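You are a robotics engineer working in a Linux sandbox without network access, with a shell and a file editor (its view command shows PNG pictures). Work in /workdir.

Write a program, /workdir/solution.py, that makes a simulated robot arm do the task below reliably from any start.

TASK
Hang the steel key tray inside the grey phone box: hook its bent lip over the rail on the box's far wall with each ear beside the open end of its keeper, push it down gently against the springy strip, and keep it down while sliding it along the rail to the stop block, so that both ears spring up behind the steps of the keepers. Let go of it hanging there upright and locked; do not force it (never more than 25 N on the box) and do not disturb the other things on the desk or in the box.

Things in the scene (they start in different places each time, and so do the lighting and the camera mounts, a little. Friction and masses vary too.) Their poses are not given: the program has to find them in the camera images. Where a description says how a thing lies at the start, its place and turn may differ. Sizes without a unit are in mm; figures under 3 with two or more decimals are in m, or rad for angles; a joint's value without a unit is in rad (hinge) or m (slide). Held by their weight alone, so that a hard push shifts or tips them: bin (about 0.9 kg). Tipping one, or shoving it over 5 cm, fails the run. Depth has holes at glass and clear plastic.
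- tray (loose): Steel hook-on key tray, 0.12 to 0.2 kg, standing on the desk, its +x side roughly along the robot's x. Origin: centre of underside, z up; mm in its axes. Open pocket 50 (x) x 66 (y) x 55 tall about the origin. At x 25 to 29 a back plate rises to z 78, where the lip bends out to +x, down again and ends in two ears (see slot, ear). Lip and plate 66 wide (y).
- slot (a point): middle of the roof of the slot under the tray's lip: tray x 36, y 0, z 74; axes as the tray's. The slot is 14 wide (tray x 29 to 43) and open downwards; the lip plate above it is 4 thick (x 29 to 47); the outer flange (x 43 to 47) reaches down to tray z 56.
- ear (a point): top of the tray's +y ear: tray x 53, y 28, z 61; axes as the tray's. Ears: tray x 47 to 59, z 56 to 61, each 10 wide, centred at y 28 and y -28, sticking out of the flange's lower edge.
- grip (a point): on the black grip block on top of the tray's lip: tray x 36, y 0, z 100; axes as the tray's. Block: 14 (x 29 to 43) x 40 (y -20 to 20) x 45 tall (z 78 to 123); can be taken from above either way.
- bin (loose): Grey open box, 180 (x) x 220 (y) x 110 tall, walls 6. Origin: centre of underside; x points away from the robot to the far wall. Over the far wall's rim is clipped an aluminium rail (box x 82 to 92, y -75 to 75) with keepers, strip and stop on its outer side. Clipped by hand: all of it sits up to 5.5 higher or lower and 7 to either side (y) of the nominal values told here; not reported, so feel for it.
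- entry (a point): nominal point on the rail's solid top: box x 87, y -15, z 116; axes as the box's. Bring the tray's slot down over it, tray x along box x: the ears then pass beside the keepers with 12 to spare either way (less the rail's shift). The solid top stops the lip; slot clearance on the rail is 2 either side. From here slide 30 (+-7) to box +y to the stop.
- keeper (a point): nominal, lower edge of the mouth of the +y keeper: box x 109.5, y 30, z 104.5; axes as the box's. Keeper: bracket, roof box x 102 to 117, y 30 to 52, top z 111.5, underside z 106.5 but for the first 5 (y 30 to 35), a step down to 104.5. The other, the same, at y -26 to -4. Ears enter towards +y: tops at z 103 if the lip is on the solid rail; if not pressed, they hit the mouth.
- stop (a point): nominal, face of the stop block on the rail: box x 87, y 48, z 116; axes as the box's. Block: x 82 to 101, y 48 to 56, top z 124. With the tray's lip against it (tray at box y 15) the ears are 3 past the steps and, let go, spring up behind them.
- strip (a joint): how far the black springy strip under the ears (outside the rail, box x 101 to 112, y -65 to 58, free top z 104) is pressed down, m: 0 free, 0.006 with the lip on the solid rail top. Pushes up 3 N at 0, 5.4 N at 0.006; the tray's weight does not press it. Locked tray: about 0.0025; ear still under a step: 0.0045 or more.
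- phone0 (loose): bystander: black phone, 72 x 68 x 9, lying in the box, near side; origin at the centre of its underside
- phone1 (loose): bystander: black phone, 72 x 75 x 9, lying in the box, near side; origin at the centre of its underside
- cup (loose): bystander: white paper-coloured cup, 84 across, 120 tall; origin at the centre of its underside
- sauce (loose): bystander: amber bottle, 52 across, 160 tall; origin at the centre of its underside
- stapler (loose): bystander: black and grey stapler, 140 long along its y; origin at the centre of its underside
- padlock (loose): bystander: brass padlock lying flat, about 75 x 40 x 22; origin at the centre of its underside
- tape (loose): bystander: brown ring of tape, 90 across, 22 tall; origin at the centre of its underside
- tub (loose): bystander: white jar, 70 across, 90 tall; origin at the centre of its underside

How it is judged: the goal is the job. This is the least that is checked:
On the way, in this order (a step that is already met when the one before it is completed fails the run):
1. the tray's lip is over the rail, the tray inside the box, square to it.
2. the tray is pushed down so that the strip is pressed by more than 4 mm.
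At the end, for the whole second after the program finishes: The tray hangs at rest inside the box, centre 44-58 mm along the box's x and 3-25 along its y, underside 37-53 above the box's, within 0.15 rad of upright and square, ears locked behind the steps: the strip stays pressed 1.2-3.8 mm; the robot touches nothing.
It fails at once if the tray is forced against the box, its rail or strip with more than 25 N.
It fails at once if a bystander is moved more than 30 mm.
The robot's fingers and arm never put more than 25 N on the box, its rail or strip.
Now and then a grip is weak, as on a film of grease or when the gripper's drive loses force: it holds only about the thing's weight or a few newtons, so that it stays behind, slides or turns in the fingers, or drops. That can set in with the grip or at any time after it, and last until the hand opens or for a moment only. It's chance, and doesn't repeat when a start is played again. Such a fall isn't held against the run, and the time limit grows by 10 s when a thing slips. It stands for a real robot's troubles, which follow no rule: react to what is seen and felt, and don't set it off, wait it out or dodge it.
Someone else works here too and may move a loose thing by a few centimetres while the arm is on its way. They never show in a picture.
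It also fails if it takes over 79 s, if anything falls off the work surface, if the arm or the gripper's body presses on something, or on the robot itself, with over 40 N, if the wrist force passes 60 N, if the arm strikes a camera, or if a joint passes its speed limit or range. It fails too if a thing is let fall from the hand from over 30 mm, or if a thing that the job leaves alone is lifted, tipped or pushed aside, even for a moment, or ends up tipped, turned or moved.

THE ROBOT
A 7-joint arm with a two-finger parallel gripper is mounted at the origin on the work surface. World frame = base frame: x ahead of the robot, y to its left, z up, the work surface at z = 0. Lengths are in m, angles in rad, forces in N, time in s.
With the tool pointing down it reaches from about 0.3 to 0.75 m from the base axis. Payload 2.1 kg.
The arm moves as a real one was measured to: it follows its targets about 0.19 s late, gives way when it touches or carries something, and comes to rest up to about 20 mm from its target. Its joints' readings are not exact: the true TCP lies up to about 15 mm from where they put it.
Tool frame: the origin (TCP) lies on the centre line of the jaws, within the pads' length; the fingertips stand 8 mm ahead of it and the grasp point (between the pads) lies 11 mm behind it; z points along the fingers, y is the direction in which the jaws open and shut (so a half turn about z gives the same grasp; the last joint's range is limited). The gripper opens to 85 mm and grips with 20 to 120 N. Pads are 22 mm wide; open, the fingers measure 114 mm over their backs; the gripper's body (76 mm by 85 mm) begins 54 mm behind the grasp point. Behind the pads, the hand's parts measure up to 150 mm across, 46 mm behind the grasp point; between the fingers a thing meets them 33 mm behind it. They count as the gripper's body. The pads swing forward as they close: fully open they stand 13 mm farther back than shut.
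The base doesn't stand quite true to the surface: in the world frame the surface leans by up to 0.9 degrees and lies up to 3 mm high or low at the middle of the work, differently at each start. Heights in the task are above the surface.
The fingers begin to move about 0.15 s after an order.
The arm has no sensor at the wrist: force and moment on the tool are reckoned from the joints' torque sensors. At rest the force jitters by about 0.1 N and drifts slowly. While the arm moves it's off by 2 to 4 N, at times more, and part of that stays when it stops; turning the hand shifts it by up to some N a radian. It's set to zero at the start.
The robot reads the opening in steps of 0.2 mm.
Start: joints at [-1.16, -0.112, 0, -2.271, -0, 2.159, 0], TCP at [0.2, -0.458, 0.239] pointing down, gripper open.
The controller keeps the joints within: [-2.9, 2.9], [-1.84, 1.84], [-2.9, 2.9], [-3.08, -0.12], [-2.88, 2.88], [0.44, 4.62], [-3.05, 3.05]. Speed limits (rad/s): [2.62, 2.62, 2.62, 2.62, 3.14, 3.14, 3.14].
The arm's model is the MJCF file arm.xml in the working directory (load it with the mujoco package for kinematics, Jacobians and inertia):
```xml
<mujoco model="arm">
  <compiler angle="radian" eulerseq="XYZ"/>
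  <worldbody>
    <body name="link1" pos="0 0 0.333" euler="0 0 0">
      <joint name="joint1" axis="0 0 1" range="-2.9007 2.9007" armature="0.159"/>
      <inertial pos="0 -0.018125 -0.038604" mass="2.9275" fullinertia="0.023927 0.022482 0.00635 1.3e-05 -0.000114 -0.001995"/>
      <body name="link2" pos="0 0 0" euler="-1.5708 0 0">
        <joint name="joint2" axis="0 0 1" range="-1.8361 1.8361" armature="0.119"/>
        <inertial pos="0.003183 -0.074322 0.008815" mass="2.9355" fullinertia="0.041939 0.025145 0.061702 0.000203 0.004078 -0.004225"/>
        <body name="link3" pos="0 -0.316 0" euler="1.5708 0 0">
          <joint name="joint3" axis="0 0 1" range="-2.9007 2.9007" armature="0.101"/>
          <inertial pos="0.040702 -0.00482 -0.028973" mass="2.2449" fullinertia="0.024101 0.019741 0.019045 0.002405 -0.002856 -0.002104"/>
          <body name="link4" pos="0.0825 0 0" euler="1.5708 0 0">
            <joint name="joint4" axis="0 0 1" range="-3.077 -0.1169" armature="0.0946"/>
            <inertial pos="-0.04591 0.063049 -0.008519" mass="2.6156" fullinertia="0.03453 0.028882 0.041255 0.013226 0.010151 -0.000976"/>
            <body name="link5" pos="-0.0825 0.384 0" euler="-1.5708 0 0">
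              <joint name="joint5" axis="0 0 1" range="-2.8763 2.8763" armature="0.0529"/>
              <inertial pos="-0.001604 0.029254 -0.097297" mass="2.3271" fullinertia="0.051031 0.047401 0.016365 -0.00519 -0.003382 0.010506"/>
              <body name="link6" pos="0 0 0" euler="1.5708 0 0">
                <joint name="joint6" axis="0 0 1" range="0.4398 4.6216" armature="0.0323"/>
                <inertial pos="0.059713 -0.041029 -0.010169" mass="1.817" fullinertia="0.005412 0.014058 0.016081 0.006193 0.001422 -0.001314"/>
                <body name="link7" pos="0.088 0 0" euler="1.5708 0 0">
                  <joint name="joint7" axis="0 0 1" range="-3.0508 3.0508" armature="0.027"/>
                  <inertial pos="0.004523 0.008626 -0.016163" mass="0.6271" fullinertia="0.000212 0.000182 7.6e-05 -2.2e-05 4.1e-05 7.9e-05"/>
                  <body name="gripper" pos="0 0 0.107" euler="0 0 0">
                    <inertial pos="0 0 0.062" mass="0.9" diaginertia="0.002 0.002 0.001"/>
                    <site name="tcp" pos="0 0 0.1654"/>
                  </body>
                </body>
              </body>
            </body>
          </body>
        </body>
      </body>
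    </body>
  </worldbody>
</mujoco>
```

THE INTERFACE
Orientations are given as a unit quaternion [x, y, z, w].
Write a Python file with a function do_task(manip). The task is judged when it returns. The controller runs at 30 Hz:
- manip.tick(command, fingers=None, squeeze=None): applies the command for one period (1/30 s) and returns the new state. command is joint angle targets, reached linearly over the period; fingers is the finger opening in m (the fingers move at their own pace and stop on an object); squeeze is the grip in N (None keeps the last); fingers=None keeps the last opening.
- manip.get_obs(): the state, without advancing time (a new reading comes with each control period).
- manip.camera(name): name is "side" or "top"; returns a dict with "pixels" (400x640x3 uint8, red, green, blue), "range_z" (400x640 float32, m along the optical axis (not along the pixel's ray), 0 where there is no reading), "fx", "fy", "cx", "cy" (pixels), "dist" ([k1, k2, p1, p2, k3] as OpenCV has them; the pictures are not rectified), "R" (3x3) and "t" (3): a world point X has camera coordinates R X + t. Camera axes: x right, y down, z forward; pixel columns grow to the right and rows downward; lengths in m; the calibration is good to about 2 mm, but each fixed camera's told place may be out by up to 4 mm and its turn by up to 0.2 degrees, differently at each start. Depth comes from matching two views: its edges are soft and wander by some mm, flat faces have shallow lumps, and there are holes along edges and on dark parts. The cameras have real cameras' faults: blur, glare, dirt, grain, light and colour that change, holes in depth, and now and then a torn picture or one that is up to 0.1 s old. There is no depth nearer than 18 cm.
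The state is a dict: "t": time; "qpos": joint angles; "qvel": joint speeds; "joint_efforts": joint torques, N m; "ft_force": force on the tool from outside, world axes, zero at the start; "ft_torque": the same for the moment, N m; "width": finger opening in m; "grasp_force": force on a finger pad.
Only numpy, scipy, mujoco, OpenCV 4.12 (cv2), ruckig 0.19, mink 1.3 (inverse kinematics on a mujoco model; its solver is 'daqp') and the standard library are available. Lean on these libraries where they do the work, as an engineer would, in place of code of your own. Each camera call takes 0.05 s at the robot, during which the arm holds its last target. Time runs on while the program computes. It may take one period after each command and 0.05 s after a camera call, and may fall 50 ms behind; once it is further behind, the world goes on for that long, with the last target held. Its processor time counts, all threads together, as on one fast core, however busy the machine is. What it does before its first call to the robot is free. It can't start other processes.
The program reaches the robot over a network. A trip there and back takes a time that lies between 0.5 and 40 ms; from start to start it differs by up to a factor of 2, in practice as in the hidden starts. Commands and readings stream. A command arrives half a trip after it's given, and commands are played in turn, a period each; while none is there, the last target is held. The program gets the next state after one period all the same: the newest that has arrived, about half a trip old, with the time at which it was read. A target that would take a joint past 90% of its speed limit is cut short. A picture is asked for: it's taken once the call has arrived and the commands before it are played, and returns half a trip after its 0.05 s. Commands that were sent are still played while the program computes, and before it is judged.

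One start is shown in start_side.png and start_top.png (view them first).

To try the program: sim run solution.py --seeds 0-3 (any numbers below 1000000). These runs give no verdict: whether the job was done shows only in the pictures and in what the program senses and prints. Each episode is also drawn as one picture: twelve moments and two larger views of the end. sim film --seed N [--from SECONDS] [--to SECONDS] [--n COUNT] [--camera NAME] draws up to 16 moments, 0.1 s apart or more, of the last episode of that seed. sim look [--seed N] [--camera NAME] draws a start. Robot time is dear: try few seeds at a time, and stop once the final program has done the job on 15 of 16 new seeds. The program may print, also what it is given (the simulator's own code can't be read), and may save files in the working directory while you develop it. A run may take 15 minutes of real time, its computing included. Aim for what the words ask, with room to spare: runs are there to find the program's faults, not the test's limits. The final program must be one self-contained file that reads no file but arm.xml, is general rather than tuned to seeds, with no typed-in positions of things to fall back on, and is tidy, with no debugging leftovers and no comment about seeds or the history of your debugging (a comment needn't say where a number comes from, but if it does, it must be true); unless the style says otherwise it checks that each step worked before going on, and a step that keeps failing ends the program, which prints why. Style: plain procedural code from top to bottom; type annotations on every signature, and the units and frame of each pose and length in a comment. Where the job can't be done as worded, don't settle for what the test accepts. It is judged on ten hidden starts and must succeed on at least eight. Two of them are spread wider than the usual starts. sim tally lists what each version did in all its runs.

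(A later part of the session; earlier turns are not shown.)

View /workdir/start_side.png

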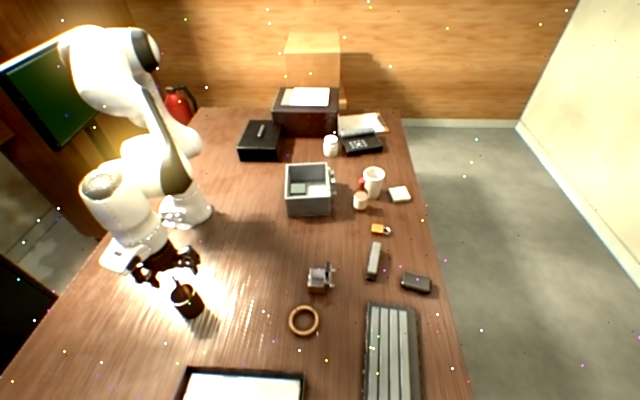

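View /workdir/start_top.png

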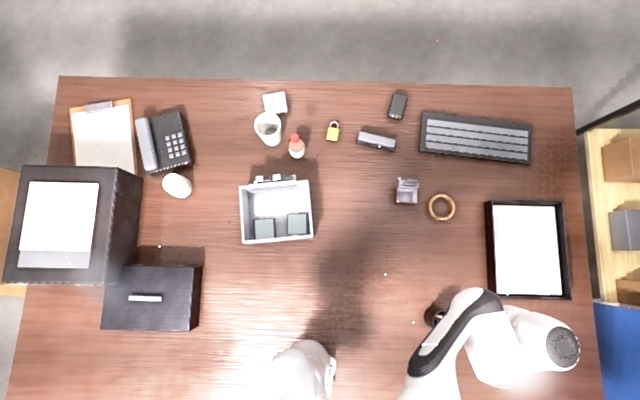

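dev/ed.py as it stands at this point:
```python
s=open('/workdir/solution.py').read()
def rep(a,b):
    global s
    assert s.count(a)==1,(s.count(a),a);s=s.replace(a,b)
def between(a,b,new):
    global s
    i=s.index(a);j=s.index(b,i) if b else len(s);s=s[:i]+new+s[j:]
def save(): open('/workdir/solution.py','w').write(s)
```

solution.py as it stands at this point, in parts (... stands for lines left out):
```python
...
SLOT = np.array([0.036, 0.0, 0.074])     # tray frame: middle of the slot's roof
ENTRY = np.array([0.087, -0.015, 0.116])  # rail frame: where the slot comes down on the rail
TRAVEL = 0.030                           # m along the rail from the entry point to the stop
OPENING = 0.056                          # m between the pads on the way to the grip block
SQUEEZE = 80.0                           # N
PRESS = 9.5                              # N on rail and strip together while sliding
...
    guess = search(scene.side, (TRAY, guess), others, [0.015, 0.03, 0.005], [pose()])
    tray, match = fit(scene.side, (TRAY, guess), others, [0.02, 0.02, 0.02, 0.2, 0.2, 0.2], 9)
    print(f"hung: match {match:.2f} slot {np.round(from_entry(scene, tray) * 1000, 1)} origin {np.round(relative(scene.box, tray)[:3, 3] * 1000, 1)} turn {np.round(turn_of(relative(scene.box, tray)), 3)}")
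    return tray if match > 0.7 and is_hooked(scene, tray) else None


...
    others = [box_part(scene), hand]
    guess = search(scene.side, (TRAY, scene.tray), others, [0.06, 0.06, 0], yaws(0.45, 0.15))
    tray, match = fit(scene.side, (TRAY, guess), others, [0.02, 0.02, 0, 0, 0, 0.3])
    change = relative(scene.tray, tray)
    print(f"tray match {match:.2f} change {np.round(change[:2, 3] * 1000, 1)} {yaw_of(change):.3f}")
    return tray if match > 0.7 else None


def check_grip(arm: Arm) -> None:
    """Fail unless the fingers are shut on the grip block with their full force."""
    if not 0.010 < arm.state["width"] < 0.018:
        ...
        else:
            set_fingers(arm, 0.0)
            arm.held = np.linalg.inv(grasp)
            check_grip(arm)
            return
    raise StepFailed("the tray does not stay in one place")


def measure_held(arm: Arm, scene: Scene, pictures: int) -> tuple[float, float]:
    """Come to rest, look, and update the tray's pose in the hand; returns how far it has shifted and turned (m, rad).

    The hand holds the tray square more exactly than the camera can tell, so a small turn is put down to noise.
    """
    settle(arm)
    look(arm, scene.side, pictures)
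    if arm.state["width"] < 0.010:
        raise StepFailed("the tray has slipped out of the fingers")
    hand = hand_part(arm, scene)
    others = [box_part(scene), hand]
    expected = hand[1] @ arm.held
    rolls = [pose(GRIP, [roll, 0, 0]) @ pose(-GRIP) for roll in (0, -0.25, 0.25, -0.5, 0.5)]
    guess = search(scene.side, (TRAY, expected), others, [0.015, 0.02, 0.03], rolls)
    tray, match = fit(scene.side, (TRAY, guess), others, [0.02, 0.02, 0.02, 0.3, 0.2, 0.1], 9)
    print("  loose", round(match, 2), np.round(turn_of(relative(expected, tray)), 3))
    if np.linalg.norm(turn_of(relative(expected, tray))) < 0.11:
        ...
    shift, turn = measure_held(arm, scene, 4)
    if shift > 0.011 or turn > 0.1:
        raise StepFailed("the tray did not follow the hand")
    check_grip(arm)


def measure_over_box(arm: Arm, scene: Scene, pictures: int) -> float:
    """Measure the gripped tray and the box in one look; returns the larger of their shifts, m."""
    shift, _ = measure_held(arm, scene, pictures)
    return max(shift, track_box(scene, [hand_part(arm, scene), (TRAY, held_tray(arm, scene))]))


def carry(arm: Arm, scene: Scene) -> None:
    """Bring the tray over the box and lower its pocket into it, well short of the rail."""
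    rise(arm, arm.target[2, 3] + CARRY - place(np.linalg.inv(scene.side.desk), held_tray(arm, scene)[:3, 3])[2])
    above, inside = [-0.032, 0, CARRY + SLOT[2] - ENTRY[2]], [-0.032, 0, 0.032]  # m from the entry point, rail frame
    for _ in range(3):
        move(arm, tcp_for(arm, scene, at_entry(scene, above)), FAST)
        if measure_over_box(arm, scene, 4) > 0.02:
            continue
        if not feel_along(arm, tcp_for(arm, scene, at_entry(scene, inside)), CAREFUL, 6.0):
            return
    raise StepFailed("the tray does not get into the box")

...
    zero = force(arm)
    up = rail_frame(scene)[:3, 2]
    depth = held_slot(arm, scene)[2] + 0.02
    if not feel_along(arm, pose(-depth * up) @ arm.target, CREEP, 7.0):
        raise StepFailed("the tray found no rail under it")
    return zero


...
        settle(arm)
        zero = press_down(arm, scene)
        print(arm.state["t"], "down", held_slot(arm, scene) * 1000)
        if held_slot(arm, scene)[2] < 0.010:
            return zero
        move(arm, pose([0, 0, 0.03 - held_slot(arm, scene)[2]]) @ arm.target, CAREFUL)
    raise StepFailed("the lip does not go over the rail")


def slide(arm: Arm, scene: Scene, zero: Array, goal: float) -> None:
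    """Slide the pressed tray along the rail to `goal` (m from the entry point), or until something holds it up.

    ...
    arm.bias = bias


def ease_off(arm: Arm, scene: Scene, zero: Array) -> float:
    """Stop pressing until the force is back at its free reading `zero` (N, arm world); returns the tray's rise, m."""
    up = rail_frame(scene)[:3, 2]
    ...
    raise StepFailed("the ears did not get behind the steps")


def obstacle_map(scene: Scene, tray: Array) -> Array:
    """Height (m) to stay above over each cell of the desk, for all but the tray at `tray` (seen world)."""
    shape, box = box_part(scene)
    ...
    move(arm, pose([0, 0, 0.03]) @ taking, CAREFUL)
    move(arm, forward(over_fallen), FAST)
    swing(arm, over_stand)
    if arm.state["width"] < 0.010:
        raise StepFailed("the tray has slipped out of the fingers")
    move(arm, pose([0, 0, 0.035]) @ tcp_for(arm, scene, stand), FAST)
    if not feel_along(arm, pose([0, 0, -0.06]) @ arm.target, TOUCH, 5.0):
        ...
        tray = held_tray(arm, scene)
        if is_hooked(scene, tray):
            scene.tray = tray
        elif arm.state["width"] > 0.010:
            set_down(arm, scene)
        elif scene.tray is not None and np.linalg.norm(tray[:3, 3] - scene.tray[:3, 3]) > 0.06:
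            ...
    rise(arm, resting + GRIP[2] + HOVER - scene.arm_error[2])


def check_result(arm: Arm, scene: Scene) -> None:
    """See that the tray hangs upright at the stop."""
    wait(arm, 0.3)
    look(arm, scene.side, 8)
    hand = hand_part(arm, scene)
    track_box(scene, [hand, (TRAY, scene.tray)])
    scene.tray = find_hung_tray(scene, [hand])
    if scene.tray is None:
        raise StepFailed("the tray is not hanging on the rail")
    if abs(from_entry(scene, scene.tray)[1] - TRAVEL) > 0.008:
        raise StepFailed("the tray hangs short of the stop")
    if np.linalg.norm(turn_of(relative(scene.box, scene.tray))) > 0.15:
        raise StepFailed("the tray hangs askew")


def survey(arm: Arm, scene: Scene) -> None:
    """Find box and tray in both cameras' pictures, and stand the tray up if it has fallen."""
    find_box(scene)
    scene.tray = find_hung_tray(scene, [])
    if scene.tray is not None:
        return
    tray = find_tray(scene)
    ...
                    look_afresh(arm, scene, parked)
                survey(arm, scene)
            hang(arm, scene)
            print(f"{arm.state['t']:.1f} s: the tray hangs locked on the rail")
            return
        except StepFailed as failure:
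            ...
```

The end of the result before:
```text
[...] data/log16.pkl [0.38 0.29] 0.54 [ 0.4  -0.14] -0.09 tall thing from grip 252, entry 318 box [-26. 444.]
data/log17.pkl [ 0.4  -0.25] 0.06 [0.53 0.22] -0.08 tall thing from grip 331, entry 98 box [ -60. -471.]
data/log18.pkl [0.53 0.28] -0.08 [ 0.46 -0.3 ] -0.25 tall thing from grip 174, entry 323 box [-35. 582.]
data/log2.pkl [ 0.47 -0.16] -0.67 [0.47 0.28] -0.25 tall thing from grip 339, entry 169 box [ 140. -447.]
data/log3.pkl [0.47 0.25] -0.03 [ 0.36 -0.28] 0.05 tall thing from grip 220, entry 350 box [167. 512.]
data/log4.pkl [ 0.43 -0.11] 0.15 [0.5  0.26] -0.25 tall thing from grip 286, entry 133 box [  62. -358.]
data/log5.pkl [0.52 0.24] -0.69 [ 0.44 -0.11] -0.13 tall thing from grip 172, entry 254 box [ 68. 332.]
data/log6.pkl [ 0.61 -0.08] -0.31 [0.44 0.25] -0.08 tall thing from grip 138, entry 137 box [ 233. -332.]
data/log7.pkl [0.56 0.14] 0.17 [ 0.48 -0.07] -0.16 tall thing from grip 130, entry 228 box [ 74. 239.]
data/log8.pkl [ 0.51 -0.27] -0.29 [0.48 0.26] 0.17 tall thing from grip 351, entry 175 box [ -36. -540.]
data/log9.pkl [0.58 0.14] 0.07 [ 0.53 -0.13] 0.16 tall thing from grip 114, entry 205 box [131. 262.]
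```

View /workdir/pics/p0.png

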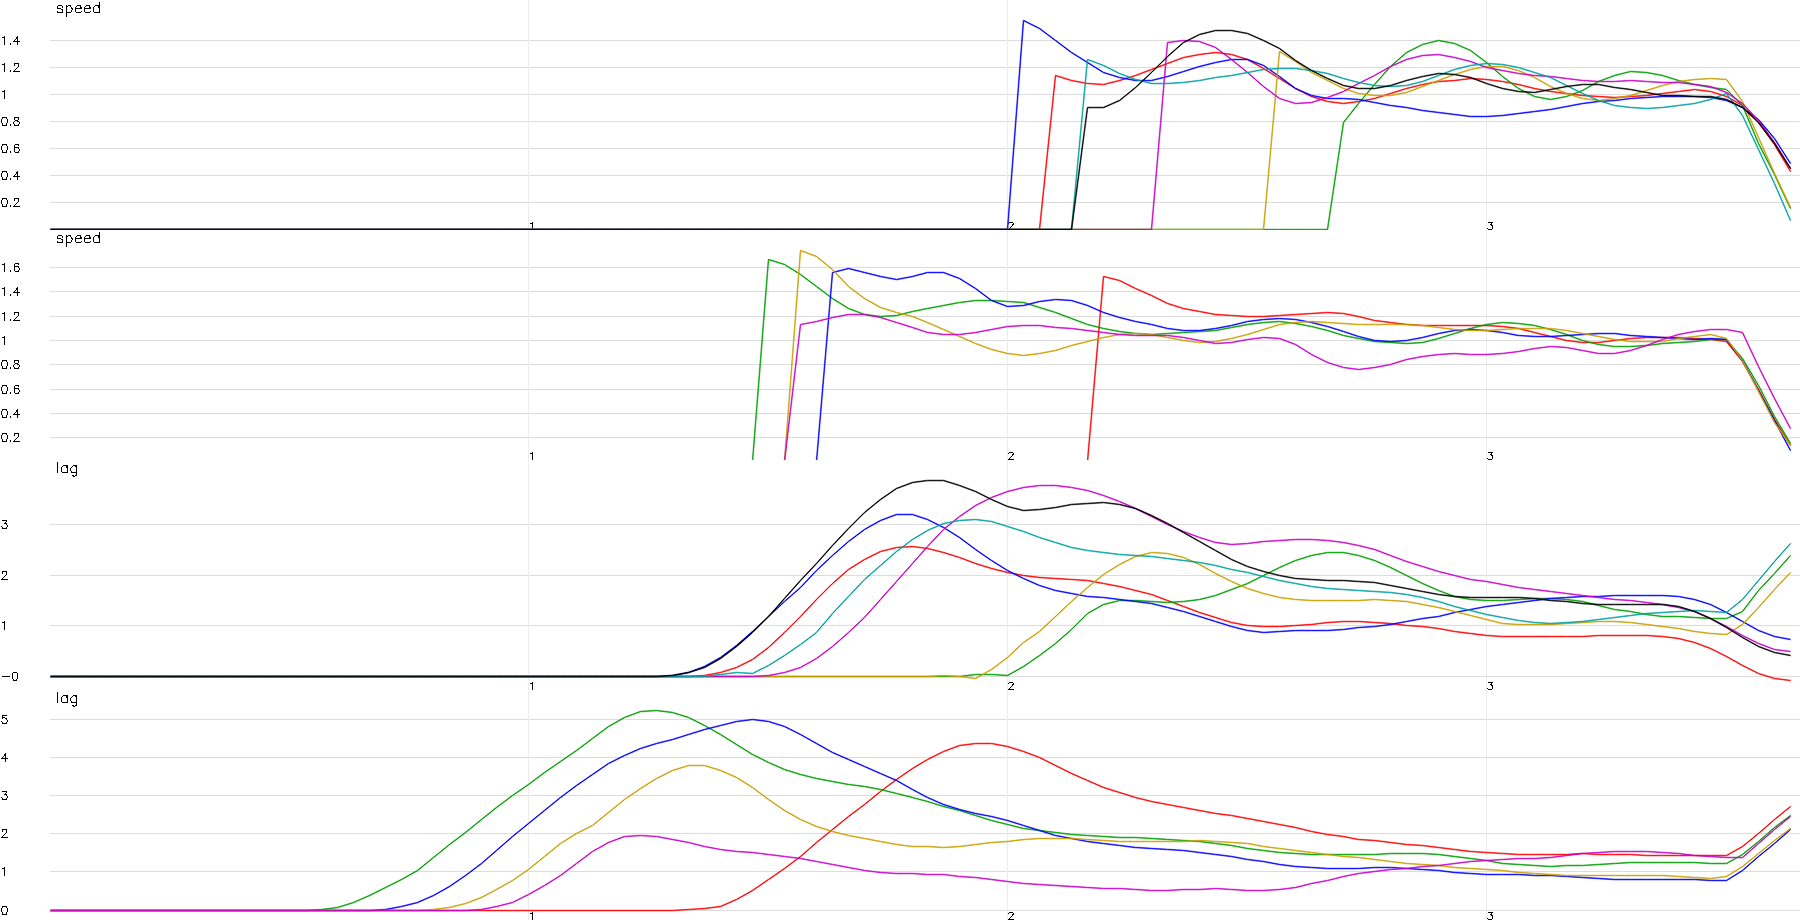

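```bash
cd /workdir; python - <<'E'
import sys,re;sys.path.insert(0,'dev')
from ed import *
import ed
keep=('giving up',"{failure}","hangs locked")
ed.s='\n'.join(l for l in ed.s.split('\n') if not(l.strip().startswith('print(') and not any(k in l for k in keep)))
rep("    change = relative(scene.tray, tray)\n    return tray if","    return tray if")
between("def slide(","def ease_off(",'''def slide(arm: Arm, scene: Scene, zero: Array, goal: float) -> bool:
    """Slide the pressed tray along the rail towards `goal` (m from the entry point); True if something held it up.

    The box itself slides under little more force than the tray does, so an obstacle is told by the loss of speed.
    `zero` is the free force reading (N, arm world).
    """
    along = rail_frame(scene)[:3, 1]
    start, bias, recent = held_slot(arm, scene)[1], arm.bias, deque(maxlen=5)
    held_up = False
    for target in path(arm.target, pose((goal - start) * along) @ arm.target, SLIDE):
        arm.target = target
        tick(arm)
        recent.append(held_slot(arm, scene)[1])
        under_way = min(abs(recent[-1] - start) - 0.005, abs(goal - recent[-1]) - 0.002) > 0
        speed = np.ptp(recent) / (4 * DT)
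        held_up = under_way and speed < 0.45 * SLIDE[0] or abs((force(arm) - zero) @ along) > 10
        if held_up:
            break
    halt(arm)
    arm.bias = bias
    return bool(held_up)


''')
between("        check_grip(arm)\n        if abs(held_slot","def obstacle_map(",'''        check_grip(arm)
        _, start, height = held_slot(arm, scene)
        if not -0.007 < height < SEATED:
            raise StepFailed("the pressed tray is not at the height of the rail")
        if start > 0.004:  # a run-up is needed to tell the stop from the friction at the start
            slide(arm, scene, zero, start - 0.011)
        held_up = slide(arm, scene, zero, TRAVEL + 0.009)
        reached = held_slot(arm, scene)[1]
        sprung = ease_off(arm, scene, zero)
        print(f"{arm.state['t']:.1f} s: slid to {1000 * reached:.1f} mm, {'met' if held_up else 'felt no'} resistance, "
              f"and the tray rose {1000 * sprung:.1f} mm")
        # The ears rise 3.5 mm to the keepers' roofs, 1.5 mm under the steps, and 6 mm outside the keepers.
        if reached > TRAVEL - 0.007 and 0.0021 < sprung < 0.0052:
            return
        if not held_up:  # the tray slipped in the fingers or the box went along: both have to be seen again
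            break
    raise StepFailed("the ears did not get behind the steps")


''')
rep("        if held_slot(arm, scene)[2] < 0.010:","        if held_slot(arm, scene)[2] < SEATED:")
rep("OPENING = 0.056","SEATED = 0.010                           # m: a lip that stops higher than this above the rail has landed on something\nOPENING = 0.056")
between("def check_result(","def survey(",'''def check_result(arm: Arm, scene: Scene) -> None:
    """See that the tray hangs upright at the stop, where the hand should have left it."""
    wait(arm, 0.3)
    look(arm, scene.side, 8)
    hand, left = hand_part(arm, scene), scene.tray
    moved = track_box(scene, [hand, (TRAY, left)])
    scene.tray = find_hung_tray(scene, [hand])
    if scene.tray is None:
        raise StepFailed("the tray is not hanging on the rail")
    hanging, reached = relative(scene.box, scene.tray), from_entry(scene, scene.tray)[1]
    askew = np.linalg.norm(turn_of(hanging))
    print(f"{arm.state['t']:.1f} s: the tray is seen {1000 * reached:.1f} mm along the rail, at "
          f"{np.round(1000 * hanging[:3, 3])} mm in the box, {askew:.2f} rad askew; the box moved {1000 * moved:.0f} mm")
    if reached < TRAVEL - 0.007 or from_entry(scene, left)[1] - reached > 0.005:
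        raise StepFailed("the tray stayed behind the hand")
    if askew > 0.14:
        raise StepFailed("the tray hangs askew")


''')
rep('''    if not feel_along(arm, pose(-depth * up) @ arm.target, CREEP, 7.0):
        raise StepFailed("the tray found no rail under it")
''','''    touched = feel_along(arm, pose(-depth * up) @ arm.target, CREEP, 7.0)
    check_held(arm)
    if not touched:
        raise StepFailed("the tray found no rail under it")
''')
ed.s=ed.s.replace('''    if arm.state["width"] < 0.010:
        raise StepFailed("the tray has slipped out of the fingers")
''','''    check_held(arm)
''')
rep("def check_grip(",'''def is_holding(arm: Arm) -> bool:
    """Whether the fingers were shut on the tray and still have it between them."""
    return arm.held is not None and arm.state["width"] > 0.010


def check_held(arm: Arm) -> None:
    """Fail if the tray has been lost."""
    if not is_holding(arm):
        raise StepFailed("the tray has slipped out of the fingers")


def check_grip(''')
rep('''elif arm.state["width"] > 0.010:''','elif is_holding(arm):')
save()
E
cat solution.py; awk 'length>120' solution.py
```

```text
"""Hang the key tray on the rail of the phone box and lock its ears behind the keepers' steps.

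Units are m, rad, N and s unless a comment says otherwise. A pose is a 4x4 matrix. Two world frames are used:
  seen world  the base frame as the side camera's calibration has it; things are located in it
  arm world   the base frame as the joint readings have it; the arm is commanded in it
They differ by up to some 20 mm, so the hand or the held tray is measured in the same picture as its goal.
The rail frame is the box frame shifted with the rail: the nominal rail dimensions are exact in it.
"""
from collections import deque
from dataclasses import dataclass, field
from itertools import product
from typing import Any

import cv2
import mink
import mujoco
import numpy as np
import ruckig
from scipy.spatial.transform import Rotation

Array = np.ndarray
Part = tuple[Array, Array]  # blocks (m, own frame) and their pose (seen world)
Pace = tuple[float, float, float]

# Shapes are unions of blocks, written x0 x1 y0 y1 z0 z1 in mm and kept in m, each in its own frame.
TRAY = np.reshape([
    [-25, 25, -33, 33, 0, 3], [-25, -22, -33, 33, 0, 55], [-25, 25, -33, -30, 0, 55], [-25, 25, 30, 33, 0, 55],
    [22, 25, -33, 33, 0, 55], [25, 29, -33, 33, 0, 78], [29, 47, -33, 33, 74, 78], [43, 47, -33, 33, 56, 78],
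    [47, 59, 23, 33, 56, 61], [47, 59, -33, -23, 56, 61], [29, 43, -20, 20, 78, 123]], (-1, 3, 2)) / 1000
BOX = np.reshape([
    [-90, 90, -110, 110, 0, 6], [-90, -84, -110, 110, 0, 110], [84, 90, -110, 110, 0, 110],
    [-90, 90, -110, -104, 0, 110], [-90, 90, 104, 110, 0, 110]], (-1, 3, 2)) / 1000
RAIL = np.reshape([
    [82, 92, -75, 75, 96, 116], [102, 117, 30, 52, 106, 111.5], [102, 117, -26, -4, 106, 111.5],
    [82, 101, 48, 56, 110, 124], [101, 112, -65, 58, 100, 104], [92, 117, -65, 58, 90, 94],
    [92, 112, -73, -65, 92, 104]], (-1, 3, 2)) / 1000
WRIST = np.reshape([[-45, 45, -45, 45, -310, -165], [0, 78, 0, 78, -220, -165]], (-1, 3, 2)) / 1000  # tool frame
# Rotation vectors that lay the upright tray on either side, on its front, back on its ears, and on rim and block.
FALLEN = [(np.pi / 2, 0, 0), (-np.pi / 2, 0, 0), (0, -np.pi / 2, 0), (0, 1.08, 0), (0, -2.24, 0)]

GRIP = np.array([0.036, 0.0, 0.095])     # tray frame: where the TCP goes to hold the grip block
BLOCK = np.array([0.036, 0.0, 0.103])    # tray frame: where the TCP goes to hold the block of a fallen tray
SLOT = np.array([0.036, 0.0, 0.074])     # tray frame: middle of the slot's roof
ENTRY = np.array([0.087, -0.015, 0.116])  # rail frame: where the slot comes down on the rail
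TRAVEL = 0.030                           # m along the rail from the entry point to the stop
SEATED = 0.010                           # m: a lip that stops higher than this above the rail has landed on something
OPENING = 0.056                          # m between the pads on the way to the grip block
SQUEEZE = 80.0                           # N
PRESS = 9.5                              # N on rail and strip together while sliding
HOVER = 0.104                            # m above its grasp at which the open hand stops to be seen
CARRY = 0.150                            # m, underside of the carried tray above the desk
ATTEMPTS = 6
LAST_START = 64.0                        # s, after which another attempt could not be finished

# The arm behaves as a spring and damper in its joints plus one at the tool, with dry friction in the joints.
DT = 1 / 30
JOINT_STIFFNESS = np.diag([40, 30, 50, 25, 35, 25, 10.0])       # N m/rad
JOINT_DAMPING = np.diag([4.3, 5.7, 5.0, 6.3, 3.0, 2.8, 1.3])    # N m s/rad
TOOL_STIFFNESS = np.diag([400, 400, 400, 15, 15, 15.0])         # N/m and N m/rad
TOOL_DAMPING = np.diag([37, 37, 37, 2, 2, 2.0])                 # N s/m and N m s/rad
JOINT_FRICTION = np.array([0.57, 0.72, 0.57, 0.66, 0.57, 0.76, 0.34])  # N m
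FAST = (0.4, 0.8, 1.2)                   # a pace: m/s, m/s^2, rad/s
CAREFUL = (0.09, 0.3, 0.6)
CREEP = (0.015, 0.12, 0.15)
TOUCH = (0.035, 0.2, 0.6)
SLIDE = (0.011, 0.12, 0.15)

BLUR = {"top": 0.95, "side": 0.75}       # pixels, softness of each camera's depth edges
CELL = 0.004                             # m, cell size of the height map
MAP_ORIGIN = np.array([0.10, -0.60])     # seen world x, y of the height map's first cell
MAP_SHAPE = (190, 300)

MODEL = mujoco.MjModel.from_xml_path("arm.xml")
KINEMATICS = mink.Configuration(MODEL)
TCP_TASK = mink.FrameTask("tcp", "site", position_cost=1.0, orientation_cost=0.5)
ELBOW_TASK = mink.PostureTask(MODEL, cost=[0, 0, 1, 0, 0, 0, 0])
ELBOW_TASK.set_target(np.zeros(7))
JOINT_LIMITS = [mink.ConfigurationLimit(MODEL, min_distance_from_limits=0.08)]


class StepFailed(Exception):
    """A step did not have the effect it should; the message says what was found."""


@dataclass
class Arm:
    manip: Any
    state: dict                    # newest reading
    target: Array                  # TCP pose being tracked, arm world
    joints: deque                  # the last few joint solutions for the target, newest last
    held: Array | None = None      # pose of the gripped tray, tool frame
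    bias: Array = field(default_factory=lambda: np.zeros(7))      # N m, integral action
    friction: Array = field(default_factory=lambda: np.zeros(7))  # -1..1, the way each joint is being driven
    push: Array = field(default_factory=lambda: np.zeros(3))      # N on the surroundings, arm world
    soft: Array = field(default_factory=lambda: np.zeros((0, 3)))  # unit axes left to comply, arm world
    forces: deque = field(default_factory=lambda: deque(maxlen=4))  # N on the tool, arm world


@dataclass
class Camera:
    name: str
    calibration: dict              # as manip.camera gives it
    origin: Array                  # seen world
    rays: Array                    # per pixel, seen world, scaled to unit depth
    depth: Array                   # m, newest averaged picture, NaN where there is no reading
    desk: Array                    # pose of the desk surface as this camera sees it


@dataclass
class Scene:
    side: Camera
    top: Camera
    tray: Array | None = None      # where the tray last rested, seen world; None if it has to be looked for
    box: Array = field(default_factory=lambda: np.eye(4))         # seen world
    rail_shift: Array = field(default_factory=lambda: np.eye(4))  # rail frame in the box frame
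    arm_error: Array = field(default_factory=lambda: np.zeros(3))  # seen TCP position minus the arm's


# ---------------------------------------------------------------- geometry

def pose(position: Any = (0, 0, 0), turn: Any = (0, 0, 0)) -> Array:
    """Pose from a position (m) and a rotation vector (rad)."""
    result = np.eye(4)
    result[:3, :3] = Rotation.from_rotvec(turn).as_matrix()
    result[:3, 3] = position
    return result


def place(frame: Array, points: Array) -> Array:
    """Points given in a frame (m), in that frame's parent."""
    return points @ frame[:3, :3].T + frame[:3, 3]


def relative(frame: Array, other: Array) -> Array:
    """The pose `other` as seen from `frame`; both have the same parent."""
    return np.linalg.solve(frame, other)


def turn_of(frame: Array) -> Array:
    """Rotation vector of a pose, rad."""
    return Rotation.from_matrix(frame[:3, :3]).as_rotvec()


def yaw_of(frame: Array) -> float:
    """Heading of a pose's x axis in its parent, rad."""
    return float(np.arctan2(frame[1, 0], frame[0, 0]))


def blend(start: Array, goal: Array, share: float) -> Array:
    """The pose that lies a `share` (0 to 1) of the way between two poses of the same frame."""
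    return pose(share * (goal[:3, 3] - start[:3, 3])) @ start @ pose(turn=share * turn_of(relative(start, goal)))


def tilt_of(frame: Array) -> float:
    """Angle between a pose's z axis and its parent's, rad."""
    return float(np.arccos(np.clip(frame[2, 2], -1, 1)))


def corners(blocks: Array) -> Array:
    """Corners of all blocks, m, in the blocks' frame."""
    return np.concatenate([np.reshape(np.meshgrid(*block), (3, -1)).T for block in blocks])


def hand_blocks(width: float) -> Array:
    """Rough shape of the hand at an opening `width` (m): blocks in m, tool frame."""
    half = width * 500                       # mm, as are all lengths down to the last line
    angle = np.arcsin((half - 5.4) / 57)     # rad, of the 57 mm links on which the fingers swing
    ahead = 57 * np.cos(angle) - 56.7        # of the pads, from where they stand when shut
    knuckle = np.array([30.6, -99.7]) + 32.6 * np.array([np.cos(0.59 - angle), np.sin(0.59 - angle)])  # y, z
    finger = [[-11, 11, half, half + 13, ahead - 30, ahead + 8],
              [-12, 12, half + 2, half + 28, ahead - 46, ahead - 30],
              [-9, 9, 30, knuckle[0], -100, knuckle[1] + 10]]
    for share in (0.1, 0.35, 0.6, 0.85):     # the inner and the outer link, as steps
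        y, z = (1 - share) * np.array([12.7, -93]) + share * np.array([half + 4, ahead - 37])
        finger.append([-19, 19, y - 7, y + 7, z - 8, z + 8])
        y, z = (1 - share) * knuckle + share * np.array([half + 26, ahead - 40])
        finger.append([-13, 13, y - 8, y + 8, z - 8, z + 8])
    mirrored = [[x0, x1, -y1, -y0, z0, z1] for x0, x1, y0, y1, z0, z1 in finger]
    body = [[-14, 14, -39, 39, -165, -68], [-28, 28, -32, 32, -165, -116], [-38, 38, -22, 22, -165, -120]]
    return np.reshape(finger + mirrored + body, (-1, 3, 2)) / 1000


# ---------------------------------------------------------------- vision

def read_depth(manip: Any, name: str, count: int) -> tuple[dict, Array]:
    """One picture's calibration, and the mean depth (m) of `count` pictures with NaN at the holes."""
    pictures = [manip.camera(name) for _ in range(count)]
    stack = np.stack([picture["range_z"] for picture in pictures])
    readings = np.count_nonzero(stack, axis=0)
    depth = np.where(2 * readings >= count, stack.sum(axis=0) / np.maximum(readings, 1), np.nan)
    return pictures[0], depth.astype(np.float32)


def open_camera(manip: Any, name: str) -> Camera:
    """Take a camera's first pictures and fit the desk plane to them."""
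    picture, depth = read_depth(manip, name, 8)
    matrix = np.array([[picture["fx"], 0, picture["cx"]], [0, picture["fy"], picture["cy"]], [0, 0, 1]])
    pixels = np.dstack(np.meshgrid(np.arange(depth.shape[1]), np.arange(depth.shape[0]))).astype(np.float32)
    flat = cv2.undistortPoints(pixels.reshape(-1, 1, 2), matrix, picture["dist"]).reshape(pixels.shape)
    rays = (np.dstack([flat, np.ones(depth.shape)]) @ picture["R"]).astype(np.float32)
    origin = -picture["R"].T @ picture["t"]
    points = (origin + rays[::3, ::3] * depth[::3, ::3, None]).reshape(-1, 3)  # seen world
    points = points[np.all(np.abs(points - [0.5, 0, 0]) < [0.25, 0.45, 0.03], axis=1)]
    design = np.column_stack([points[:, :2], np.ones(len(points))])
    plane = np.array([0, 0, np.median(points[:, 2])])  # z = plane . (x, y, 1)
    for tolerance in (0.012, 0.006, 0.004, 0.003):
        near = np.abs(design @ plane - points[:, 2]) < tolerance
        plane = np.linalg.lstsq(design[near], points[near, 2], rcond=None)[0]
    return Camera(name, picture, origin, rays, depth, pose([0, 0, plane[2]], [plane[1], -plane[0], 0]))


def project(camera: Camera, points: Array) -> tuple[Array, Array, Array]:
    """Pixel column, pixel row and depth (m) of seen-world points."""
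    lens = camera.calibration
    x, y, z = np.moveaxis((points - camera.origin) @ lens["R"].T, -1, 0)
    radius2 = (x * x + y * y) / (z * z)
    scale = (1 + radius2 * (lens["dist"][0] + radius2 * lens["dist"][1])) / z
    return lens["fx"] * x * scale + lens["cx"], lens["fy"] * y * scale + lens["cy"], z


def window(camera: Camera, part: Part) -> tuple[slice, slice]:
    """The rows and columns of the picture around a part."""
    columns, rows, _ = project(camera, place(part[1], corners(part[0])))
    top, left = (int(np.clip(values.min() - 4, 0, size - 8)) for values, size in zip((rows, columns), camera.depth.shape))
    return slice(top, max(int(rows.max()) + 6, top + 8)), slice(left, max(int(columns.max()) + 6, left + 8))


def cast(origin: Array, rays: Array, part: Part) -> Array:
    """Depth (m) at which each seen-world ray from `origin` meets a part; infinite where it does not."""
    blocks, frame = part
    start = (origin - frame[:3, 3]) @ frame[:3, :3]
    inverse = 1 / (frame[:3, :3].T.astype(np.float32) @ rays.reshape(-1, 3).T + np.float32(1e-9))
    depth = np.full(inverse.shape[1], np.inf, np.float32)
    for block in (blocks - start[:, None]).astype(np.float32):
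        low, high = block[:, :1] * inverse, block[:, 1:] * inverse
        enter = np.minimum(low, high).max(axis=0)
        np.minimum(depth, enter, out=depth, where=enter < np.maximum(low, high).min(axis=0))
    return depth.reshape(rays.shape[:2])


def backdrop(camera: Camera, rays: Array, others: list[Part]) -> Array:
    """Depth (m) of the desk and the other known parts along seen-world rays."""
    normal = camera.desk[:3, 2]
    depth = ((camera.desk[:3, 3] - camera.origin) @ normal / (rays @ normal)).astype(np.float32)
    for part in others:
        depth = np.minimum(depth, cast(camera.origin, rays, part))
    return depth


def search(camera: Camera, part: Part, others: list[Part], reach: Any, turns: list[Array]) -> Array:
    """Coarse seen-world pose of a part: the best of a grid of shifts within `reach` (m, along the axes of the
    seen world) and of `turns` (poses in the part's frame)."""
    blocks, guess = part
    step = 0.005
    axes = [step * np.arange(-round(extent / step), round(extent / step) + 1) for extent in reach]
    shifts = np.reshape(np.meshgrid(*axes), (3, -1)).T
    best_score, best = -np.inf, guess
    for turn in turns:
        frame = guess @ turn
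        rays = camera.rays[window(camera, (blocks, frame))]
        depth = cast(camera.origin, rays, (blocks, frame))
        visible = depth < backdrop(camera, rays, others) - 0.015
        points = camera.origin + rays[visible] * depth[visible, None]
        if len(points) < 20:
            continue
        points = points[np.linspace(0, len(points) - 1, 200).astype(int)]
        columns, rows, expected = project(camera, points + shifts[:, None])
        found = camera.depth[np.clip(np.rint(rows).astype(int), 0, camera.depth.shape[0] - 1),
                             np.clip(np.rint(columns).astype(int), 0, camera.depth.shape[1] - 1)]
        scores = np.nan_to_num(1 / (1 + ((found - expected) / 0.008) ** 2), nan=0.25).mean(axis=1)
        if scores.max() > best_score:
            best_score, best = scores.max(), pose(shifts[scores.argmax()]) @ frame
    return best


def fit(camera: Camera, part: Part, others: list[Part], spread: Any, rounds: int = 7) -> tuple[Array, float]:
    """Refine a part's seen-world pose by matching its rendered depth to the camera's.

    `spread` says how far off the guess may be along and about the part's axes (m, rad); 0 fixes that freedom.
    Also returns the share of the part's visible pixels that the measured depth confirms.
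< truncated lines 281-796 >
...ox(arm, scene, 8)
        move(arm, tcp_for(arm, scene, at_entry(scene, [outwards, 0, 0.029])), (0.04, 0.1, 0.3), 6.0)
        settle(arm)
        zero = press_down(arm, scene)
        if held_slot(arm, scene)[2] < SEATED:
            return zero
        move(arm, pose([0, 0, 0.03 - held_slot(arm, scene)[2]]) @ arm.target, CAREFUL)
    raise StepFailed("the lip does not go over the rail")


def slide(arm: Arm, scene: Scene, zero: Array, goal: float) -> bool:
    """Slide the pressed tray along the rail towards `goal` (m from the entry point); True if something held it up.

    The box itself slides under little more force than the tray does, so an obstacle is told by the loss of speed.
    `zero` is the free force reading (N, arm world).
    """
    along = rail_frame(scene)[:3, 1]
    start, bias, recent = held_slot(arm, scene)[1], arm.bias, deque(maxlen=5)
    held_up = False
    for target in path(arm.target, pose((goal - start) * along) @ arm.target, SLIDE):
        arm.target = target
        tick(arm)
        recent.append(held_slot(arm, scene)[1])
        under_way = min(abs(recent[-1] - start) - 0.005, abs(goal - recent[-1]) - 0.002) > 0
        speed = np.ptp(recent) / (4 * DT)
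        held_up = under_way and speed < 0.45 * SLIDE[0] or abs((force(arm) - zero) @ along) > 10
        if held_up:
            break
    halt(arm)
    arm.bias = bias
    return bool(held_up)


def ease_off(arm: Arm, scene: Scene, zero: Array) -> float:
    """Stop pressing until the force is back at its free reading `zero` (N, arm world); returns the tray's rise, m."""
    up = rail_frame(scene)[:3, 2]
    start = held_slot(arm, scene)[2]
    arm.soft = np.array([up])
    while arm.push @ up < 4.0 and (arm.push @ up < -2.0 or (force(arm) - zero) @ up > 0.0):
        arm.push = arm.push + up * (10.0 if arm.push @ up < -3.0 else 5.0) * DT
        tick(arm)
    wait(arm, 0.15)
    return held_slot(arm, scene)[2] - start


def lock(arm: Arm, scene: Scene, zero: Array) -> None:
    """Press the hooked tray onto the rail, slide it to the stop, and feel the ears spring up behind the steps.

    `zero` is the free force reading (N, arm world).
    """
    across, _, up = rail_frame(scene)[:3, :3].T
    for _ in range(2):
        arm.soft, arm.push = np.array([across, up]), -PRESS * up
        wait(arm, 0.5)
        check_grip(arm)
        _, start, height = held_slot(arm, scene)
        if not -0.007 < height < SEATED:
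            raise StepFailed("the pressed tray is not at the height of the rail")
        if start > 0.004:  # a run-up is needed to tell the stop from the friction at the start
            slide(arm, scene, zero, start - 0.011)
        held_up = slide(arm, scene, zero, TRAVEL + 0.009)
        reached = held_slot(arm, scene)[1]
        sprung = ease_off(arm, scene, zero)
        print(f"{arm.state['t']:.1f} s: slid to {1000 * reached:.1f} mm, {'met' if held_up else 'felt no'} resistance, "
              f"and the tray rose {1000 * sprung:.1f} mm")
        # The ears rise 3.5 mm to the keepers' roofs, 1.5 mm under the steps, and 6 mm outside the keepers.
        if reached > TRAVEL - 0.007 and 0.0021 < sprung < 0.0052:
            return
        if not held_up:  # the tray slipped in the fingers or the box went along: both have to be seen again
            break
    raise StepFailed("the ears did not get behind the steps")


def obstacle_map(scene: Scene, tray: Array) -> Array:
    """Height (m) to stay above over each cell of the desk, for all but the tray at `tray` (seen world)."""
    shape, box = box_part(scene)
    grid = [start + CELL * np.arange(count) for start, count in zip(MAP_ORIGIN, MAP_SHAPE)]
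    walls = outline((shape + [-0.003, 0.003], relative(scene.top.desk, box)), *grid)
    others = height_map(scene.top, [(shape, box), (TRAY, tray)])
    return np.maximum(cv2.dilate(others, np.ones((7, 7))) + 0.012, walls + 0.004)


def is_clear(scene: Scene, obstacles: Array, joints: Array, points: Array) -> bool:
    """Whether `points` (m, tool frame) and the forearm's end stay above the obstacles at given joint angles."""
    hand = place(forward(joints), points)
    ring = np.linspace(0, 2 * np.pi, 16)
    forearm = KINEMATICS.data.body("link6").xpos + np.concatenate(
        [np.column_stack([radius * np.cos(ring), radius * np.sin(ring), np.full(16, -0.085)]) for radius in (0.04, 0.09)])
    points = place(np.linalg.inv(scene.top.desk), np.concatenate([hand, forearm]) + scene.arm_error)
    cells = np.clip(np.rint((points[:, :2] - MAP_ORIGIN) / CELL).astype(int), 0, np.subtract(MAP_SHAPE, 1))
    return bool(np.all(points[:, 2] > obstacles[tuple(cells.T)]))


def fill(blocks: Array) -> Array:
    """Points throughout the blocks, at most 12 mm apart: m, in the blocks' frame."""
    grids = [np.meshgrid(*(np.linspace(low, high, int((high - low) / 0.012) + 2) for low, high in block))
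             for block in blocks]
    return np.concatenate([np.reshape(grid, (3, -1)).T for grid in grids])


def fallen_grasps(tray: Array) -> list[tuple[Array, float]]:
    """Ways to take the block of a tray lying at `tray` (seen world), the best first: TCP pose in the tray frame and
    opening (m). The jaws are about level, and the hand leans from the block's axis so that it comes from above."""
    # Turn about the block's axis (rad), opening (m), shift along the tray's x (m), and a cost for cramped variants.
    variants = [(0, 0.066, 0, 0), (0, 0.055, 0, 3), (0, 0.055, -0.006, 4), (np.pi / 2, 0.04, 0, 0)]
    ranked = []
    for (yaw, opening, shift, cost), flip, lean in product(variants, (0, np.pi), np.radians(range(-90, 91, 10))):
        grasp = pose(BLOCK + [shift, 0, 0], [0, 0, yaw + flip]) @ pose(turn=[0, lean, 0])
        grasp = grasp @ pose([0, 0, -0.007], [np.pi, 0, 0])
        slant = np.pi - tilt_of(tray @ grasp)
        if abs((tray @ grasp)[2, 1]) < 0.35 and slant < 1.0:
            ranked.append((cost + lean ** 2 + 1.5 * slant ** 2, grasp, opening))
    return [item[1:] for item in sorted(ranked, key=lambda item: item[0])]


def plan_standing(scene: Scene, tray: Array) -> tuple[Array, float, Array, list[Array]]:
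    """Plan to take a fallen tray at `tray` (seen world) by its block and stand it on a free part of the desk.

    Returns the grasp (TCP pose in the tray frame), the opening for it (m), the tray's new pose (seen world), and
    joint angles: above the fallen tray, above the standing tray, and with the hand upright over it.
    """
    obstacles = obstacle_map(scene, tray)
    room = cv2.distanceTransform((obstacles < 0.03).astype(np.uint8), cv2.DIST_L2, 5)
    cells = np.argwhere(room > 0)
    spots = MAP_ORIGIN + CELL * cells  # m, desk frame
    handy = (np.abs(spots[:, 0] - 0.47) < 0.05) & (np.abs(spots[:, 1]) < 0.3)
    spot = spots[handy][room[tuple(cells[handy].T)].argmax()]
    stands = [scene.top.desk @ pose([*spot, 0], [0, 0, yaw_of(scene.box)]) @ yaw for yaw in yaws(1.6, 0.4)]
    to_arm, raised = pose(-scene.arm_error), pose([0, 0, CARRY + 0.02])
    for grasp, opening in fallen_grasps(tray):
        hand = fill(np.concatenate([hand_blocks(opening), WRIST]))
        loaded = np.concatenate([hand, place(np.linalg.inv(grasp), corners(TRAY))])
        taking, over_fallen = solve(to_arm @ tray @ grasp), solve(raised @ to_arm @ tray @ grasp)
        if taking is None or over_fallen is None or not is_clear(scene, obstacles, taking, hand):
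            continue
        plans = []
        for stand in stands:
            putting, over_stand = solve(to_arm @ stand @ grasp), solve(raised @ to_arm @ stand @ grasp)
            upright = solve(raised @ to_arm @ stand @ choose_grasp(scene, stand))
            if any(joints is None for joints in (putting, over_stand, upright)):
                continue
            if is_clear(scene, obstacles, putting, hand) and all(
                    is_clear(scene, obstacles, joints, loaded) for joints in np.linspace(over_fallen, over_stand, 12)):
                plans.append((stand, [over_fallen, over_stand, upright]))
        if plans:
            return grasp, opening, *min(plans, key=lambda plan: np.abs(np.diff(plan[1], axis=0)).max(axis=1).sum())
    raise StepFailed("the tray has fallen so that the hand cannot stand it up")


def stand_up(arm: Arm, scene: Scene, tray: Array) -> None:
    """Take a fallen tray at `tray` (seen world) and stand it on the desk."""
    plan_standing(scene, tray)  # no sense in going there unless it can be done
    move(arm, pose([*place(tray, BLOCK)[:2], 0.24], [0, 0, -np.pi / 2]) @ pose(turn=[np.pi, 0, 0]), FAST)
    settle(arm)
    look(arm, scene.side, 4)
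    scene.arm_error = find_arm_error(arm, scene)
    grasp, opening, stand, (over_fallen, over_stand, upright) = plan_standing(scene, tray)
    tick(arm, opening)
    swing(arm, over_fallen)
    taking = pose(-scene.arm_error) @ tray @ grasp
    move(arm, pose([0, 0, 0.06]) @ taking, FAST)
    move(arm, taking, CAREFUL, 7.0)
    settle(arm)
    set_fingers(arm, 0.0)
    if abs(arm.state["width"] - np.abs(grasp[:2, 1]) @ (TRAY[-1, :2, 1] - TRAY[-1, :2, 0])) > 0.005:
        raise StepFailed("the fingers missed the block of the fallen tray")
    arm.held = np.linalg.inv(grasp)
    move(arm, pose([0, 0, 0.03]) @ taking, CAREFUL)
    move(arm, forward(over_fallen), FAST)
    swing(arm, over_stand)
    check_held(arm)
    move(arm, pose([0, 0, 0.035]) @ tcp_for(arm, scene, stand), FAST)
    if not feel_along(arm, pose([0, 0, -0.06]) @ arm.target, TOUCH, 5.0):
        raise StepFailed("the tray found no desk under it")
    arm.held = None
    set_fingers(arm, opening)
    move(arm, forward(over_stand), FAST)
    swing(arm, upright)
    scene.tray = stand


def set_down(arm: Arm, scene: Scene) -> None:
    """Put the gripped tray back where it last rested, or else on whatever is under it."""
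    if scene.tray is None:
        feel_along(arm, pose([0, 0, -arm.target[2, 3]]) @ arm.target, TOUCH, 5.0)
        return
    goal = tcp_for(arm, scene, scene.tray)
    if np.linalg.norm(goal[:2, 3] - arm.target[:2, 3]) > 0.04:
        move(arm, pose(-0.006 * held_tray(arm, scene)[:3, 0] + [0, 0, 0.005]) @ arm.target, CAREFUL)
        rise(arm, goal[2, 3] + CARRY)
        move(arm, pose([0, 0, CARRY]) @ goal, FAST)
        move(arm, pose([0, 0, 0.03]) @ goal, FAST)
    feel_along(arm, pose([0, 0, -0.008]) @ goal, TOUCH, 5.0)


def let_go(arm: Arm, scene: Scene) -> None:
    """Put the tray down if it is in the air, open the hand and take it up out of the way."""
    if arm.soft.size:
        halt(arm)
        arm.soft, arm.push = np.zeros((0, 3)), np.zeros(3)
    if arm.held is not None:
        tray = held_tray(arm, scene)
        if is_hooked(scene, tray):
            scene.tray = tray
        elif is_holding(arm):
            set_down(arm, scene)
        elif scene.tray is not None and np.linalg.norm(tray[:3, 3] - scene.tray[:3, 3]) > 0.06:
            scene.tray = None
        arm.held = None
    if arm.state["width"] < OPENING - 0.002:
        set_fingers(arm, OPENING)
    resting = 0.0 if scene.tray is None else scene.tray[2, 3]
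    rise(arm, resting + GRIP[2] + HOVER - scene.arm_error[2])


def check_result(arm: Arm, scene: Scene) -> None:
    """See that the tray hangs upright at the stop, where the hand should have left it."""
    wait(arm, 0.3)
    look(arm, scene.side, 8)
    hand, left = hand_part(arm, scene), scene.tray
    moved = track_box(scene, [hand, (TRAY, left)])
    scene.tray = find_hung_tray(scene, [hand])
    if scene.tray is None:
        raise StepFailed("the tray is not hanging on the rail")
    hanging, reached = relative(scene.box, scene.tray), from_entry(scene, scene.tray)[1]
    askew = np.linalg.norm(turn_of(hanging))
    print(f"{arm.state['t']:.1f} s: the tray is seen {1000 * reached:.1f} mm along the rail, at "
          f"{np.round(1000 * hanging[:3, 3])} mm in the box, {askew:.2f} rad askew; the box moved {1000 * moved:.0f} mm")
    if reached < TRAVEL - 0.007 or from_entry(scene, left)[1] - reached > 0.005:
        raise StepFailed("the tray stayed behind the hand")
    if askew > 0.14:
        raise StepFailed("the tray hangs askew")


def survey(arm: Arm, scene: Scene) -> None:
    """Find box and tray in both cameras' pictures, and stand the tray up if it has fallen."""
    find_box(scene)
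    scene.tray = find_hung_tray(scene, [])
    if scene.tray is not None:
        return
    tray = find_tray(scene)
    standing = relative(scene.box, tray)
    if tilt_of(standing) < 0.1 and abs(yaw_of(standing)) < 1.7 and not in_box(scene, tray):
        scene.tray = scene.box @ pose([*standing[:2, 3], 0], [0, 0, yaw_of(standing)])
    else:
        stand_up(arm, scene, tray)


def look_afresh(arm: Arm, scene: Scene, parked: Array) -> None:
    """Take the arm out of the cameras' way, to the joint angles `parked`, and renew both pictures."""
    if np.abs(arm.joints[-1] - parked).max() > 0.05:
        rise(arm, 0.24)
        swing(arm, parked)
    wait(arm, 0.2)
    look(arm, scene.top, 6)
    look(arm, scene.side, 6)


def hang(arm: Arm, scene: Scene) -> None:
    """Do what is left of the job from where the tray rests: on the desk, or already on the rail."""
    pick(arm, scene)
    if is_hooked(scene, scene.tray):
        measure_over_box(arm, scene, 5)
        zero = press_down(arm, scene)
    else:
        lift(arm, scene)
        carry(arm, scene)
        zero = hook_on(arm, scene)
    lock(arm, scene, zero)
    let_go(arm, scene)
    check_result(arm, scene)


def do_task(manip: Any) -> None:
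    """Hang the tray in the box and lock it, or print why that could not be done."""
    state = manip.get_obs()
    parked = state["qpos"].copy()
    arm = Arm(manip, state, forward(parked), deque(maxlen=5))
    halt(arm)
    tick(arm, OPENING)
    scene = Scene(open_camera(manip, "side"), open_camera(manip, "top"))
    for attempt in range(ATTEMPTS):
        try:
            if scene.tray is None:
                if attempt:
                    look_afresh(arm, scene, parked)
                survey(arm, scene)
            hang(arm, scene)
            print(f"{arm.state['t']:.1f} s: the tray hangs locked on the rail")
            return
        except StepFailed as failure:
            print(f"{arm.state['t']:.1f} s: {failure}")
        try:
            let_go(arm, scene)
        except StepFailed as failure:
            print(f"giving up: {failure} while letting go")
            return
        if arm.state["t"] > LAST_START:
            print("giving up: there is no time for another attempt")
            return
    print(f"giving up: {ATTEMPTS} attempts have failed")
    top, left = (int(np.clip(values.min() - 4, 0, size - 8)) for values, size in zip((rows, columns), camera.depth.shape))
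        [np.column_stack([radius * np.cos(ring), radius * np.sin(ring), np.full(16, -0.085)]) for radius in (0.04, 0.09)])
          f"{np.round(1000 * hanging[:3, 3])} mm in the box, {askew:.2f} rad askew; the box moved {1000 * moved:.0f} mm")
```

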